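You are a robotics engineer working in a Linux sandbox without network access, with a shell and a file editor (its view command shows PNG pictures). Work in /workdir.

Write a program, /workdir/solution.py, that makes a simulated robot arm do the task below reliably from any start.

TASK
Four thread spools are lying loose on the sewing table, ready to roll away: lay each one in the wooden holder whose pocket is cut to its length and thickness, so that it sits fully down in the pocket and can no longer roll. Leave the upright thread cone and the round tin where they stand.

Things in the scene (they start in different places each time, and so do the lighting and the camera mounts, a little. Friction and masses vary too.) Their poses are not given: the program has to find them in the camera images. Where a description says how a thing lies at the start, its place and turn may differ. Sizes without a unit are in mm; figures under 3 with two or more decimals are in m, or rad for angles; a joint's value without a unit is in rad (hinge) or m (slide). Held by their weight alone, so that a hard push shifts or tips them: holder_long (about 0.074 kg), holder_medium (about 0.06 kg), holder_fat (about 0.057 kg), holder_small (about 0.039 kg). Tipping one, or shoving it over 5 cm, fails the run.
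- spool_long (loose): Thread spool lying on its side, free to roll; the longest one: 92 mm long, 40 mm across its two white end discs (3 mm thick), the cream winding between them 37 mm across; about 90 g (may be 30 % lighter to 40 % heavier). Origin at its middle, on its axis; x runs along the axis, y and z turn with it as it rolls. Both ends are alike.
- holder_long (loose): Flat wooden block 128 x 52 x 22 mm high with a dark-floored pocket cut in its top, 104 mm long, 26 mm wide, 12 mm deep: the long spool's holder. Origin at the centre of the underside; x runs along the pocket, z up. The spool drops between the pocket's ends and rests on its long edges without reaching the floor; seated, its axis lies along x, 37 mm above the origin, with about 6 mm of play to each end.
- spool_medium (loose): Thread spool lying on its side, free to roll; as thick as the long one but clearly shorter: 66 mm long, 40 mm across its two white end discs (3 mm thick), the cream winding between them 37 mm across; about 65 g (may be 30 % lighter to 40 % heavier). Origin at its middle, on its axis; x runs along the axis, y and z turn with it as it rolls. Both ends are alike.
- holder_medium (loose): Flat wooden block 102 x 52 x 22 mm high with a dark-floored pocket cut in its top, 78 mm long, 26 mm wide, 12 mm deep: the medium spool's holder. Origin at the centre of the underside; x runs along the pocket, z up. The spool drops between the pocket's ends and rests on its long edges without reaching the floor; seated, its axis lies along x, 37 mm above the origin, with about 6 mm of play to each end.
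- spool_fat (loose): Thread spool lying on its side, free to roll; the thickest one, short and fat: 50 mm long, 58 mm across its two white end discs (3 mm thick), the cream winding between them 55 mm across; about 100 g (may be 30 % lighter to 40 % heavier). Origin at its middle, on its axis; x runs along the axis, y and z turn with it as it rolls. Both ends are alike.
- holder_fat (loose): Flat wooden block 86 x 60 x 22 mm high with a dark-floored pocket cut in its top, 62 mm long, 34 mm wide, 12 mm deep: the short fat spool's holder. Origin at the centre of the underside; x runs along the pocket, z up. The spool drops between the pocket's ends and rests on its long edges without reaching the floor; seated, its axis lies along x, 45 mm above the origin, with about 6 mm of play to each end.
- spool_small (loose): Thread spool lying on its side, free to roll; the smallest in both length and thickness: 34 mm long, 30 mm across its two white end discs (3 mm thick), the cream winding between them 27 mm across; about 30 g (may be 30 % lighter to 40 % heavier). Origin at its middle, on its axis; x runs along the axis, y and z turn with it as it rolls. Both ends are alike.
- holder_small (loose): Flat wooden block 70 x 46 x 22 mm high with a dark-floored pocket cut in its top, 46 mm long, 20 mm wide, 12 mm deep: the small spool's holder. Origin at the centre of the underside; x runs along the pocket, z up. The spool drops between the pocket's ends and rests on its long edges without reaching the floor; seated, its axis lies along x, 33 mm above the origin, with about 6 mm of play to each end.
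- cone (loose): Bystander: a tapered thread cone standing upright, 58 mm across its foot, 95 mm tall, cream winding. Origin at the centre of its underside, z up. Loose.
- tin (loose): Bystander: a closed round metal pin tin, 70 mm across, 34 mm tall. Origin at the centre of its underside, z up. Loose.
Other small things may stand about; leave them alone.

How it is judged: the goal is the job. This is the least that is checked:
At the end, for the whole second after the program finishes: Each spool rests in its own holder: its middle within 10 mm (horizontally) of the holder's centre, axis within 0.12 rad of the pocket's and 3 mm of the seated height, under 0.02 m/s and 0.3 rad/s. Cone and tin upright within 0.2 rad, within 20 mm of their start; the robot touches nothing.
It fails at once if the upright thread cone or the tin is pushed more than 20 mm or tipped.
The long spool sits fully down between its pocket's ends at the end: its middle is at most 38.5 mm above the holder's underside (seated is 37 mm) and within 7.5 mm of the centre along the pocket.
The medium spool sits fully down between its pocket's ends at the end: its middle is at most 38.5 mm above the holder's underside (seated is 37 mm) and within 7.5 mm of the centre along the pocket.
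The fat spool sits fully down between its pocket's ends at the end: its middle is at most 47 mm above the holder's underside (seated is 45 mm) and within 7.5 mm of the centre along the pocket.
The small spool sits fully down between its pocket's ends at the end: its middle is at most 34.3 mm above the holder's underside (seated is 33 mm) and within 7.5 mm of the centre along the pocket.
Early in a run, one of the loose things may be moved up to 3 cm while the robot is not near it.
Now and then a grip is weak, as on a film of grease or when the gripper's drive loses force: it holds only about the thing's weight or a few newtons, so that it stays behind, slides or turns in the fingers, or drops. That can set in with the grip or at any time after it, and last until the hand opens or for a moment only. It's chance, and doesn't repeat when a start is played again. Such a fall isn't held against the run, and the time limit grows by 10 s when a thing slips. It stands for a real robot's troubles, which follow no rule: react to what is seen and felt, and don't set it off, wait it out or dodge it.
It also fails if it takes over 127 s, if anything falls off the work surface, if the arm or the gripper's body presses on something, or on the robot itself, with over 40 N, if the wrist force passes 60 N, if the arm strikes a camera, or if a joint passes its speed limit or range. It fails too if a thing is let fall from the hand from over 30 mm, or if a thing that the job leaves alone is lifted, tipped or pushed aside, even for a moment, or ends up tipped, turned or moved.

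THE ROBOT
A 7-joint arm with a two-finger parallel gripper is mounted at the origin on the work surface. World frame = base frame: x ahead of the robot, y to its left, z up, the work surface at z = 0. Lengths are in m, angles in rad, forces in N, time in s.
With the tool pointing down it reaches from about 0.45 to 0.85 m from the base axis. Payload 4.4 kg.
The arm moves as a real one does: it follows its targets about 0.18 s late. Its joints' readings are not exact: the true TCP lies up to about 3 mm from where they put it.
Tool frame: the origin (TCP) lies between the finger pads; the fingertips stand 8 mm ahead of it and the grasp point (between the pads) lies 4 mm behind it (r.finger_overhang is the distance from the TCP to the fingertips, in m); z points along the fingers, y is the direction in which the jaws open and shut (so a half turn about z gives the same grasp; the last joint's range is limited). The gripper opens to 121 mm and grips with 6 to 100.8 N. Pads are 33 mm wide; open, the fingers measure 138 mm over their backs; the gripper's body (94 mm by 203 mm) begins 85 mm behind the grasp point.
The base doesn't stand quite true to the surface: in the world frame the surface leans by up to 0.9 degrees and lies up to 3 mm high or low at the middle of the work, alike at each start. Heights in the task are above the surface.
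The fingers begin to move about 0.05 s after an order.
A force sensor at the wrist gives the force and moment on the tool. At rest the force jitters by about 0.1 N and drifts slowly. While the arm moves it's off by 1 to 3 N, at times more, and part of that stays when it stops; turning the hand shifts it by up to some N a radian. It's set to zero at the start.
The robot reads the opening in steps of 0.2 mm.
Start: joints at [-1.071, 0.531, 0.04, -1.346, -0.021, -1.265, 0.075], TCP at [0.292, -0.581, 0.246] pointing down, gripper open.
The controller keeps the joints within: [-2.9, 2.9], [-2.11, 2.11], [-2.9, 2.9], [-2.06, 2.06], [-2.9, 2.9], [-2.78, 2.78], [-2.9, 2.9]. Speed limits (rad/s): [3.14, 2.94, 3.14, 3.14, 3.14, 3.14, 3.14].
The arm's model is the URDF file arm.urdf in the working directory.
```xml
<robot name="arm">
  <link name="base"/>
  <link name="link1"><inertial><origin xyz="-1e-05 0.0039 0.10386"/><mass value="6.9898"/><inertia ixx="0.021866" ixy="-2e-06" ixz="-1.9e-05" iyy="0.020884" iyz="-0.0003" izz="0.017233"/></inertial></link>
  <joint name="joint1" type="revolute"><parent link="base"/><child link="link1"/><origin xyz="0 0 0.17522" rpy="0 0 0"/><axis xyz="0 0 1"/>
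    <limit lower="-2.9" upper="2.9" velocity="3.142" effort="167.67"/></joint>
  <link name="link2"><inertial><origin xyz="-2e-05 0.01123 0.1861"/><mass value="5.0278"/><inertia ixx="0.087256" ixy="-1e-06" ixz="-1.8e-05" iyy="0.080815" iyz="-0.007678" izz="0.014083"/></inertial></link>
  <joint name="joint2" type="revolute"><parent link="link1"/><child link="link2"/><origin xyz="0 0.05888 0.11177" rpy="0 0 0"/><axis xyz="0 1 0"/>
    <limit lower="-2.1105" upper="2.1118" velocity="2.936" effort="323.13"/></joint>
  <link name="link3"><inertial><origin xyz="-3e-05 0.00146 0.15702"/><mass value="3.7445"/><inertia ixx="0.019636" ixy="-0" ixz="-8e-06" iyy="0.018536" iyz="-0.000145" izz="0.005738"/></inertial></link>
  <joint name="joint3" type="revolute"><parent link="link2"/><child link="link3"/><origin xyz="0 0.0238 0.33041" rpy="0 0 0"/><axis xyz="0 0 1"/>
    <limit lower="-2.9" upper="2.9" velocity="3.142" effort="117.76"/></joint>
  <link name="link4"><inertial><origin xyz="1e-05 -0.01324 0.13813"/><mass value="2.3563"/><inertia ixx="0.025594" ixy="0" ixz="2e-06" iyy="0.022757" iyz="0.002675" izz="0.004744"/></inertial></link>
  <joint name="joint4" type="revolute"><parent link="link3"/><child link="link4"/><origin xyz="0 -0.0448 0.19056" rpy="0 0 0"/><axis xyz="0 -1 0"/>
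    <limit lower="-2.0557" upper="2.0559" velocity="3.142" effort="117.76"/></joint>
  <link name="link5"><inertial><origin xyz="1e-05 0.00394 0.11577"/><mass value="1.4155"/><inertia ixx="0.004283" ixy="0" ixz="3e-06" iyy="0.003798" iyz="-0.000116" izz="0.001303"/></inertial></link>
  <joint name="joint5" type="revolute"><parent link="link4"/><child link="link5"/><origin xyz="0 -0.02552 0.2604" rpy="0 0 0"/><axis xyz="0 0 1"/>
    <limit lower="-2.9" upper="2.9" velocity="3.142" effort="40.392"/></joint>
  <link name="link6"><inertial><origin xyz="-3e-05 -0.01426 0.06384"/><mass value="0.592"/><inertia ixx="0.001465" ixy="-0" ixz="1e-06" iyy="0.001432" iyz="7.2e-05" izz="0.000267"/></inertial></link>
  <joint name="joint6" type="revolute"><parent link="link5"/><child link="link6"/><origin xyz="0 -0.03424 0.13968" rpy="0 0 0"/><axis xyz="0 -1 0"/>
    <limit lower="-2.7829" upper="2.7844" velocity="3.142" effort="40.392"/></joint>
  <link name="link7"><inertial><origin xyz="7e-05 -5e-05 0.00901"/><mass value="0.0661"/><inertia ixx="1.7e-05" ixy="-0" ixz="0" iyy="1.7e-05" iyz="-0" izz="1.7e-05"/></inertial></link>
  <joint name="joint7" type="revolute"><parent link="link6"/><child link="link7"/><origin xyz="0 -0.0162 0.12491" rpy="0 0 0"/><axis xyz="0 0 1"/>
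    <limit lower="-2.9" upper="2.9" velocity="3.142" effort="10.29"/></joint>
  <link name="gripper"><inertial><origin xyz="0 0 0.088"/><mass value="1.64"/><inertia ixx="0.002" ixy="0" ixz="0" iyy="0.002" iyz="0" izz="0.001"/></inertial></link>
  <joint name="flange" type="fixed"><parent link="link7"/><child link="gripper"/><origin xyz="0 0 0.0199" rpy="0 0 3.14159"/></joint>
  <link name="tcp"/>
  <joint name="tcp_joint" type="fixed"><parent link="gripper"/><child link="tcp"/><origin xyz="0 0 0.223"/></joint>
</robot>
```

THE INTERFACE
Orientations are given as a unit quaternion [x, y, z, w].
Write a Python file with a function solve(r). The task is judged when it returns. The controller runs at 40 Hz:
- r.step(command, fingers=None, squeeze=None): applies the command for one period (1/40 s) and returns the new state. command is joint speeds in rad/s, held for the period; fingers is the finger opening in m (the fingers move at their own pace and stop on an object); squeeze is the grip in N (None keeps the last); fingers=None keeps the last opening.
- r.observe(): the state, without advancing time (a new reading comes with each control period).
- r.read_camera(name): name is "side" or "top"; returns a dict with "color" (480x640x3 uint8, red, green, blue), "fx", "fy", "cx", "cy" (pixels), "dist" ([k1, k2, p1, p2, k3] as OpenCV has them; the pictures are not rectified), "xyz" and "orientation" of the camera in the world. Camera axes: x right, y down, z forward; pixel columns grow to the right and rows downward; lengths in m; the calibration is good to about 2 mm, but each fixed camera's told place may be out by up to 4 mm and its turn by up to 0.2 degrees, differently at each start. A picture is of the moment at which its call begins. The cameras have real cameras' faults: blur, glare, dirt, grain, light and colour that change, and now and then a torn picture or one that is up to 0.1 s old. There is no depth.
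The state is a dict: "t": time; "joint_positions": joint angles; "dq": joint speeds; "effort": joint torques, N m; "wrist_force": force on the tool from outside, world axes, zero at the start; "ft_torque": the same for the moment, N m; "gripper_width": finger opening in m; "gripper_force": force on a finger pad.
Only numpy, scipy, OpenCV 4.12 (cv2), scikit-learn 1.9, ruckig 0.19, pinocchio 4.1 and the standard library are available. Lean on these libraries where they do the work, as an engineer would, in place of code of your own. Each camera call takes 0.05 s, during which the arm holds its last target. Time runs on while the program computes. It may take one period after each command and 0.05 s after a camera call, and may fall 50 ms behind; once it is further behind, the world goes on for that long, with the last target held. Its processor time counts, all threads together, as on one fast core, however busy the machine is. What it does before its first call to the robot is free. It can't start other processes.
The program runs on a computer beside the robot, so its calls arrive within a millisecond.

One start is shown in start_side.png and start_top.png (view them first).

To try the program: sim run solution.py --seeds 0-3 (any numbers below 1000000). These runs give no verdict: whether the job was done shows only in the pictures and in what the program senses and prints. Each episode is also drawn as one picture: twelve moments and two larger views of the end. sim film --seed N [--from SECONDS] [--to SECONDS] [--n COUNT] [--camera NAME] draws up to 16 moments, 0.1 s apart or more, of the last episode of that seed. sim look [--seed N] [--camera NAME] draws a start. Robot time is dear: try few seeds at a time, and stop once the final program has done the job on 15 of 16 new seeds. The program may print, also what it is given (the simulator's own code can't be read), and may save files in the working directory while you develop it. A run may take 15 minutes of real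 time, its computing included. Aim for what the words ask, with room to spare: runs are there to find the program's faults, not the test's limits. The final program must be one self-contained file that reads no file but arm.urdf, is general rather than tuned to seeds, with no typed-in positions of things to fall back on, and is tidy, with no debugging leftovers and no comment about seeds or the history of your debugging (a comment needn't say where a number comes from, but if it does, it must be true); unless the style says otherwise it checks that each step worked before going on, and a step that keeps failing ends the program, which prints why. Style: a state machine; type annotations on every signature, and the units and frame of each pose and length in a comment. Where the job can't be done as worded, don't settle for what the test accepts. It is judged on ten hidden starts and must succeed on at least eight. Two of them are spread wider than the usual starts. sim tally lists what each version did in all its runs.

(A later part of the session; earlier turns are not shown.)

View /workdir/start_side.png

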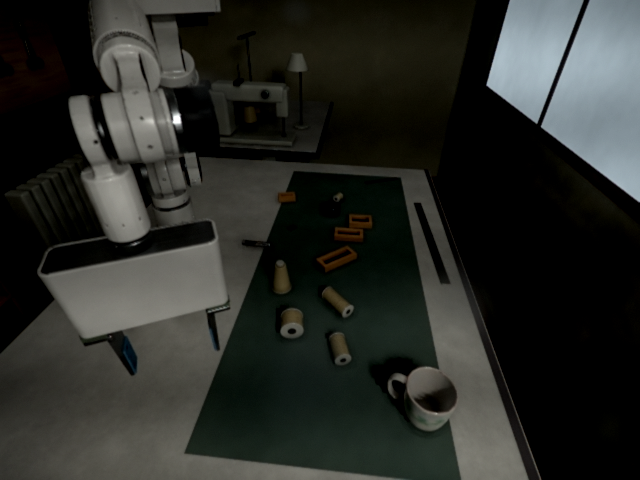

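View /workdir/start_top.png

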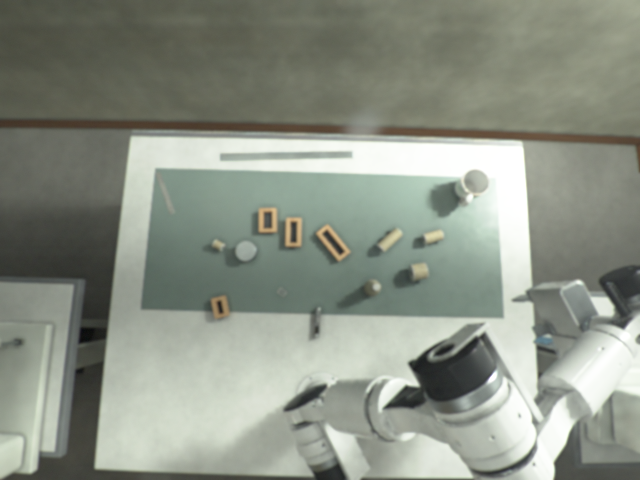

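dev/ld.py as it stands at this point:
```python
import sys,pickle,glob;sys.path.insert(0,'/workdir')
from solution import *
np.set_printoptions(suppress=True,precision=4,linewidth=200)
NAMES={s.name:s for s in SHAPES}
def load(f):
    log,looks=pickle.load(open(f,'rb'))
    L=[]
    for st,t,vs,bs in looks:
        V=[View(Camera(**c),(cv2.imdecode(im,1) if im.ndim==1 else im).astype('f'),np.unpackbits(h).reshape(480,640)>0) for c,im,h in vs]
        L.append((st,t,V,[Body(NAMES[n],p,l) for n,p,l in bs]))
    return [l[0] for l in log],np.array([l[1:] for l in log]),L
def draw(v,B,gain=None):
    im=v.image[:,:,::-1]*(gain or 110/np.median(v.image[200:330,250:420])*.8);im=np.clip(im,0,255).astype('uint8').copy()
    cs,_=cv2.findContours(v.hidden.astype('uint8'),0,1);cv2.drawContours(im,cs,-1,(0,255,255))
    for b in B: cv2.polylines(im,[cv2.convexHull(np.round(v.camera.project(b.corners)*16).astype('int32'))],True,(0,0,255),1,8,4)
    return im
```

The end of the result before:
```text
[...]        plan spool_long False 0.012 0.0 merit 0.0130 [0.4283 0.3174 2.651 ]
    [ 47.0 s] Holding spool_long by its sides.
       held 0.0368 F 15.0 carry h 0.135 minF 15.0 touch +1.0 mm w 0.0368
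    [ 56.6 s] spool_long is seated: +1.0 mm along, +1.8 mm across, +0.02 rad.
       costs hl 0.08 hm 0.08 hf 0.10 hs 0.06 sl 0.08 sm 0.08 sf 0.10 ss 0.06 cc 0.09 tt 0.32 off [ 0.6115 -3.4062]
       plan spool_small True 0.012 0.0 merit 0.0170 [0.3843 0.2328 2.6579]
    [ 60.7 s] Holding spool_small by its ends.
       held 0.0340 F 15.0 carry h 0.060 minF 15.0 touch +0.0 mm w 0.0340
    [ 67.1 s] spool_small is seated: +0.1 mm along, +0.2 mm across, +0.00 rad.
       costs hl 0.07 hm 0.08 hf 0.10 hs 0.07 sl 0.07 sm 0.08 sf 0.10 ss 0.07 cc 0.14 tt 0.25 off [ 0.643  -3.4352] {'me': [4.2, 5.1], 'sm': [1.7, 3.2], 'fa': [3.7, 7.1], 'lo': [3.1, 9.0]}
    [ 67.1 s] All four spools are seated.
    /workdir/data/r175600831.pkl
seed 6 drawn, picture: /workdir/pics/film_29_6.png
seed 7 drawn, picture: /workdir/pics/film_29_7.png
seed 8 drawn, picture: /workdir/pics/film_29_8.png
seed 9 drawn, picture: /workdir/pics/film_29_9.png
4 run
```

```bash
cd /workdir; cat > dev/a7.py <<'E'
from ld import *
for f in sorted(glob.glob('data/r*.pkl')):
    S,A,L=load(f);print(f)
    for st,t,V,B in L[2:6]:
        b=[b for b in B if b.shape.name=='holder_long'][0];O=[x for x in B if x is not b]
        print(' ',st,t,b.pose,[(round(float(Patch(v,[b],O).visible),2),np.round(list(fit([b],[v],O).misfit.values()),2),((fit([b],[v],O).body.xy-b.xy)*1e3).round(1)) for v in V])
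    st,t,V,B=L[1];D={b.shape:b for b in B}
    for j in JOBS:
        O=[b for b in B if b.shape not in(j.holder,j.spool)];p=refine([D[j.holder],Body(j.spool,D[j.holder].pose,j.seat_lift)],V,O)
        print('   empty',round(p.cost,2),[round(q.misfit(p.bodies[:1])/q.misfit(p.bodies),2) for q in (Patch(v,p.bodies,O) for v in V)],end='')
    print()
E
python dev/a7.py
cat > dev/inject.py <<'E'

_carry=Task.carry
def carry(self):
    n=self.__dict__.setdefault('n',0);self.n+=1
    if n not in (0,2,4): return _carry(self)
    oc=self.arm.command;k=[0];when={0:45,2:75,4:60}[n]
    def command(st,fingers=None):
        k[0]+=1
        if k[0]==when: fingers=self.held+0.003;print('   DROP at',station_xy(st).round(3),st[2].round(3))
        if k[0]==when+10: fingers=0.0
        oc(st,fingers)
    self.arm.command=command
    try:return _carry(self)
    finally:self.arm.command=oc
Task.carry=carry
E
cat dev/debug.py dev/inject.py > dev/debug_drop.py; mv data/r* data/old; sim run dev/debug_drop.py --seeds 10-11
```

```text
data/r157034269.pkl
  APPROACH 7.0167 [0.5906 0.1289 2.8694] [(1.0, array([0.03]), array([0., 0.])), (0.91, array([0.04]), array([-0.,  0.]))]
  CARRY 10.9167 [0.5906 0.1289 2.8694] [(0.0, array([], dtype=float64), array([0., 0.])), (0.86, array([0.11]), array([-14.2,  -6.3]))]
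  LOOK 14.2417 [0.5906 0.1289 2.8694] [(1.0, array([0.39]), array([-6.1, -0.5])), (0.91, array([0.07]), array([-14.7,  -6.4]))]
  CARRY 18.7 [0.5735 0.1194 2.8744] [(0.0, array([], dtype=float64), array([0., 0.])), (0.9, array([0.05]), array([-0.9, -0.1]))]
   empty 0.07 [1.24, 0.7]   empty 0.12 [0.98, 0.62]   empty 0.13 [1.04, 1.0]   empty 0.05 [1.08, 1.22]
data/r161307925.pkl
  APPROACH 5.725 [0.4513 0.0919 2.934 ] [(1.0, array([0.15]), array([11.8,  3.3])), (0.0, array([], dtype=float64), array([0., 0.]))]
  CARRY 11.1 [0.4513 0.0919 2.934 ] [(0.0, array([], dtype=float64), array([0., 0.])), (1.0, array([0.03]), array([14.3,  4.1]))]
  LOOK 14.2 [0.4513 0.0919 2.934 ] [(1.0, array([0.11]), array([11.3,  3.1])), (1.0, array([0.04]), array([14.,  4.]))]
  CARRY 19.2417 [0.4678 0.0964 2.9366] [(0.0, array([], dtype=float64), array([0., 0.])), (1.0, array([0.03]), array([-0.5, -0.5]))]
   empty 0.09 [1.38, 0.66]   empty 0.08 [0.85, 0.67]   empty 0.09 [1.37, 0.46]   empty 0.06 [1.02, 0.98]
data/r163999485.pkl
  APPROACH 7.0333 [0.4402 0.2225 0.5152] [(0.0, array([], dtype=float64), array([0., 0.])), (1.0, array([0.03]), array([-0.1, -0.2]))]
  CARRY 11.1333 [0.4402 0.2225 0.5152] [(0.0, array([], dtype=float64), array([0., 0.])), (0.94, array([0.04]), array([-0.1, -0.3]))]
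  LOOK 16.3583 [0.4402 0.2225 0.5152] [(0.16, array([], dtype=float64), array([0., 0.])), (0.46, array([0.03]), array([-0.5,  0.4]))]
  APPROACH 18.775 [0.4405 0.2222 0.511 ] [(0.18, array([], dtype=float64), array([0., 0.])), (0.45, array([0.03]), array([-1.2,  0.6]))]
   empty 0.07 [1.17, 0.58]   empty 0.05 [1.5, 0.66]   empty 0.09 [0.67, 0.64]   empty 0.05 [1.04, 0.8]
data/r175600831.pkl
  LOOK 5.7667 [ 0.5371 -0.1119  0.6679] [(1.0, array([0.08]), array([-0.1, -0.2])), (1.0, array([0.04]), array([-1.4,  0.8]))]
  APPROACH 8.6083 [ 0.5363 -0.1115  0.6732] [(1.0, array([0.06]), array([0.5, 0.3])), (1.0, array([0.1]), array([-0.7,  1.1]))]
  CARRY 13.2833 [ 0.5363 -0.1115  0.6732] [(0.41, array([0.37]), array([1.8, 1.7])), (0.0, array([], dtype=float64), array([0., 0.]))]
  LOOK 18.7583 [ 0.5363 -0.1115  0.6732] [(1.0, array([0.08]), array([ 1. , -0.3])), (1.0, array([0.04]), array([-0.,  0.]))]
   empty 0.12 [1.32, 1.0]   empty 0.18 [0.97, 1.05]   empty 0.13 [1.3, 0.63]   empty 0.16 [1.12, 0.62]
seed 10: ran (103.61 s, 9.96 s of it while the program computed)
  peaks (forces smoothed over 0.04 s; joint_speed as a share of its limit): {'wrist_N': 7.01, 'joint_speed': 0.56}
  printed:
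    cal [ 0.0014  0.0026 -0.0049]
       costs hl 0.04 hm 0.04 hf 0.08 hs 0.07 sl 0.02 sm 0.08 sf 0.04 ss 0.06 cc 0.11 tt 0.29 off [0. 0.]
       plan spool_long True 0.012 0.0 merit 0.0170 [0.4547 0.183  2.6442]
    [  8.7 s] Holding spool_long by its ends.
       DROP at [0.449 0.096] 0.074
    [ 10.6 s] spool_long has slipped out.
       costs hl 0.04 hm 0.04 hf 0.07 hs 0.05 sl 0.03 sm 0.08 sf 0.04 ss 0.06 cc 0.08 tt 0.24 off [0. 0.]
       plan spool_medium True 0.012 0.0 merit 0.0170 [ 0.5021 -0.4593  3.0179]
    [ 19.0 s] Holding spool_medium by its ends.
       held 0.0661 F 15.0 carry h 0.098 minF 15.0 touch +3.8 mm w 0.0661
    [ 27.6 s] spool_medium is seated: +2.3 mm along, -1.1 mm across, -0.02 rad.
       costs hl 0.04 hm 0.05 hf 0.07 hs 0.05 sl 0.03 sm 0.05 sf 0.04 ss 0.05 cc 0.09 tt 0.28 off [ 1.8427 -1.202 ]
       plan spool_fat True 0.012 0.0 merit 0.0170 [ 0.6464 -0.0565  1.409 ]
    [ 31.2 s] Holding spool_fat by its ends.
       DROP at [0.411 0.2  ] 0.071
    [ 33.9 s] spool_fat has slipped out.
       costs hl 0.04 hm 0.05 hf 0.07 hs 0.05 sl 0.03 sm 0.05 sf 0.03 ss 0.06 cc 0.09 tt 0.28 off [ 1.8427 -1.202 ]
       plan spool_small True 0.012 0.0 merit 0.0170 [ 0.3834 -0.2314  1.1751]
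    [ 41.7 s] Holding spool_small by its ends.
       held 0.0340 F 15.0 carry h 0.133 minF 15.0 touch -0.8 mm w 0.0340
    [ 51.4 s] spool_small is seated: +0.1 mm along, +1.2 mm across, +0.02 rad.
       costs hl 0.04 hm 0.05 hf 0.06 hs 0.06 sl 0.03 sm 0.05 sf 0.03 ss 0.06 cc 0.12 tt 0.28 off [ 2.0464 -1.1823]
       plan spool_fat True 0.012 0.0 merit 0.0170 [0.408  0.2038 2.2062]
    [ 54.9 s] Holding spool_fat by its ends.
       DROP at [0.31  0.368] 0.071
    [ 56.9 s] holder_fat may have moved.
       costs hl 0.04 hm 0.05 hf 0.39 hs 0.06 sl 0.03 sm 0.05 ss 0.06 cc 0.12 tt 0.30 off [ 2.0464 -1.1823]
    [ 65.1 s] holder_fat was not felt.
       held 0.0499 F 0.5 carry h 0.071 minF 0.0 touch -8.1 mm w 0.0529
    [ 68.1 s] spool_fat is not seated: +4.1 mm along, -6.9 mm across, -0.04 rad.
       costs hl 0.04 hm 0.05 hf 0.32 hs 0.06 sl 0.03 sm 0.05 sf 0.32 ss 0.06 cc 0.12 tt 0.28 off [ 4.6686 -0.5145]
       plan spool_fat True 0.012 0.0 merit 0.0170 [0.2992 0.3531 2.3998]
    [ 69.7 s] spool_fat may have moved.
       costs hl 0.04 hm 0.05 hf 0.26 hs 0.06 sl 0.03 sm 0.05 sf 0.26 ss 0.06 cc 0.12 tt 0.28 off [ 4.6686 -0.5145]
       plan spool_fat True 0.012 0.0 merit 0.0170 [0.2977 0.3431 2.084 ]
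    [ 74.9 s] Holding spool_fat by its sides.
       held 0.0533 F 14.4 carry h 0.071 minF 14.4 touch +6.3 mm w 0.0533
    [ 82.1 s] spool_fat is not seated: +4.9 mm along, -0.4 mm across, +0.05 rad.
       costs hl 0.04 hm 0.05 hf 0.15 hs 0.07 sl 0.03 sm 0.05 sf 0.15 ss 0.07 cc 0.13 tt 0.29 off [ 4.6686 -0.5145]
       plan spool_fat True 0.012 0.0 merit 0.0170 [0.2957 0.3502 2.4542]
    [ 83.7 s] spool_fat may have moved.
       costs hl 0.04 hm 0.05 hf 0.16 hs 0.07 sl 0.03 sm 0.05 sf 0.16 ss 0.07 cc 0.13 tt 0.28 off [ 4.6686 -0.5145]
       plan spool_fat True 0.012 0.0 merit 0.0170 [0.295  0.3509 2.466 ]
    [ 88.5 s] Holding spool_fat by its sides.
       held 0.0552 F 14.8 carry h 0.071 minF 14.8 touch -4.0 mm w 0.0552
    [ 97.0 s] spool_fat is seated: -0.6 mm along, -0.1 mm across, -0.00 rad.
       costs hl 0.04 hm 0.05 hf 0.09 hs 0.06 sl 0.03 sm 0.05 sf 0.09 ss 0.06 cc 0.12 tt 0.28 off [ 4.6686 -0.5145]
       costs hl 0.04 hm 0.05 hf 0.10 hs 0.07 sl 0.03 sm 0.05 sf 0.10 ss 0.07 cc 0.12 tt 0.27 off [ 4.6686 -0.5145]
       costs hl 0.04 hm 0.05 hf 0.10 hs 0.07 sl 0.03 sm 0.05 sf 0.10 ss 0.07 cc 0.12 tt 0.28 off [ 4.6686 -0.5145]
       costs hl 0.04 hm 0.05 hf 0.10 hs 0.07 sl 0.03 sm 0.05 sf 0.10 ss 0.07 cc 0.13 tt 0.29 off [ 4.6686 -0.5145]
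    [102.2 s] Giving up: can't find or get at spool_long.
    /workdir/data/r371087383.pkl
seed 11: ran (101.97 s, 12.04 s of it while the program computed)
  peaks (forces smoothed over 0.04 s; joint_speed as a share of its limit): {'wrist_N': 6.24, 'joint_speed': 0.48}
  printed:
    cal [ 0.0004 -0.0026 -0.0001]
       costs hl 0.09 hm 0.06 hf 0.07 hs 0.12 sl 0.12 sm 0.03 sf 0.16 ss 0.06 cc 0.07 tt 0.21 off [0. 0.]
       plan spool_long True 0.012 0.0 merit 0.0170 [ 0.3916 -0.3485  0.4594]
    [  7.3 s] Holding spool_long by its ends.
       DROP at [ 0.455 -0.347] 0.098
    [  9.3 s] spool_long has slipped out.
       costs hl 0.18 hm 0.11 hf 0.09 hs 0.10 sl 0.10 sm 0.04 sf 0.12 ss 0.10 cc 0.13 tt 0.13 off [0. 0.]
       plan spool_medium True 0.012 0.0 merit 0.0170 [0.4767 0.3737 0.8038]
    [ 17.5 s] Holding spool_medium by its ends.
       held 0.0661 F 15.0 carry h 0.135 minF 15.0 touch +1.7 mm w 0.0661
    [ 26.1 s] spool_medium is seated: -3.3 mm along, -0.1 mm across, +0.02 rad.
       costs hl 0.17 hm 0.07 hf 0.10 hs 0.11 sl 0.09 sm 0.07 sf 0.13 ss 0.08 cc 0.14 tt 0.13 off [2.3182 0.6583]
       plan spool_fat True 0.012 0.0 merit 0.0170 [ 0.5513 -0.2829  2.5382]
    [ 30.1 s] Holding spool_fat by its ends.
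       DROP at [0.561 0.059] 0.089
    [ 35.8 s] holder_fat was not felt.
       held 0.0499 F 0.0 carry h 0.089 minF 0.0 touch -8.1 mm w 0.0529
    [ 40.6 s] spool_fat is not on its holder.
       costs hl 0.07 hm 0.25 hf 0.06 hs 0.06 sl 0.05 sm 0.25 sf 0.10 ss 0.05 cc 0.11 tt 0.13 off [2.3182 0.6583]
       plan spool_small True 0.012 0.0 merit 0.0170 [0.6037 0.3059 0.3552]
    [ 44.3 s] Holding spool_small by its ends.
       held 0.0338 F 3.6 carry h 0.060 minF 1.6 touch +5.4 mm w 0.0338
    [ 51.9 s] spool_small is seated: +0.5 mm along, +0.1 mm across, +0.00 rad.
       costs hl 0.20 hm 0.09 hf 0.13 hs 0.10 sl 0.11 sm 0.09 sf 0.13 ss 0.10 cc 0.13 tt 0.14 off [2.336  0.6424]
       plan spool_long True 0.012 0.0 merit 0.0170 [ 0.4899 -0.3918  0.674 ]
    [ 55.0 s] Holding spool_long by its ends.
       DROP at [ 0.612 -0.231] 0.088
    [ 57.4 s] spool_long has slipped out.
       costs hl 0.21 hm 0.08 hf 0.11 hs 0.08 sl 0.08 sm 0.08 sf 0.11 ss 0.08 cc 0.14 tt 0.17 off [2.336  0.6424]
       plan spool_fat True 0.009 0.008 merit 0.0077 [0.5622 0.1166 0.3029]
    [ 65.4 s] The fingers closed to 52.9 mm, which doesn't fit spool_fat.
    [ 71.1 s] Can't see spool_fat.
       costs hl 0.17 hm 0.48 hf 0.14 hs 0.09 sl 0.11 sm 0.56 ss 0.09 cc 0.14 tt 0.17 off [2.336  0.6424]
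       costs hl 0.08 hm 0.45 hf 0.12 hs 0.07 sl 0.06 sm 0.56 sf 0.09 ss 0.07 cc 0.18 tt 0.15 off [2.336  0.6424]
       plan spool_long True 0.012 0.0 merit 0.0170 [ 0.65   -0.2503  1.5716]
    [ 76.2 s] Holding spool_long by its ends.
       held 0.0919 F 15.0 carry h 0.088 minF 15.0 touch +0.1 mm w 0.0919
    [ 84.6 s] spool_long is seated: +1.2 mm along, -0.0 mm across, -0.02 rad.
       costs hl 0.08 hm 0.14 hf 0.08 hs 0.08 sl 0.08 sm 0.56 sf 0.10 ss 0.08 cc 0.17 tt 0.14 off [ 2.6399 -0.15  ]
       plan spool_fat True 0.006 0.0 merit 0.0097 [0.5589 0.1124 0.2551]
    [ 88.5 s] Holding spool_fat by its ends.
       held 0.0499 F 14.9 carry h 0.089 minF 14.9 touch +3.5 mm w 0.0499
    [ 95.4 s] spool_fat is seated: +1.1 mm along, +1.1 mm across, -0.00 rad.
       costs hl 0.08 hm 0.17 hf 0.11 hs 0.07 sl 0.08 sm 0.56 sf 0.11 ss 0.07 cc 0.17 tt 0.16 off [ 2.1736 -0.5456]
       costs hl 0.08 hm 0.17 hf 0.10 hs 0.07 sl 0.08 sm 0.56 sf 0.10 ss 0.07 cc 0.17 tt 0.17 off [ 2.1736 -0.5456]
       costs hl 0.08 hm 0.18 hf 0.11 hs 0.08 sl 0.08 sm 0.56 sf 0.11 ss 0.08 cc 0.18 tt 0.14 off [ 2.1736 -0.5456]
       costs hl 0.08 hm 0.17 hf 0.11 hs 0.07 sl 0.08 sm 0.56 sf 0.11 ss 0.07 cc 0.17 tt 0.15 off [ 2.1736 -0.5456]
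    [100.5 s] Giving up: can't find or get at spool_medium.
    /workdir/data/r365520420.pkl
seed 10 drawn, picture: /workdir/pics/film_31_10.png
seed 11 drawn, picture: /workdir/pics/film_31_11.png
2 run
```

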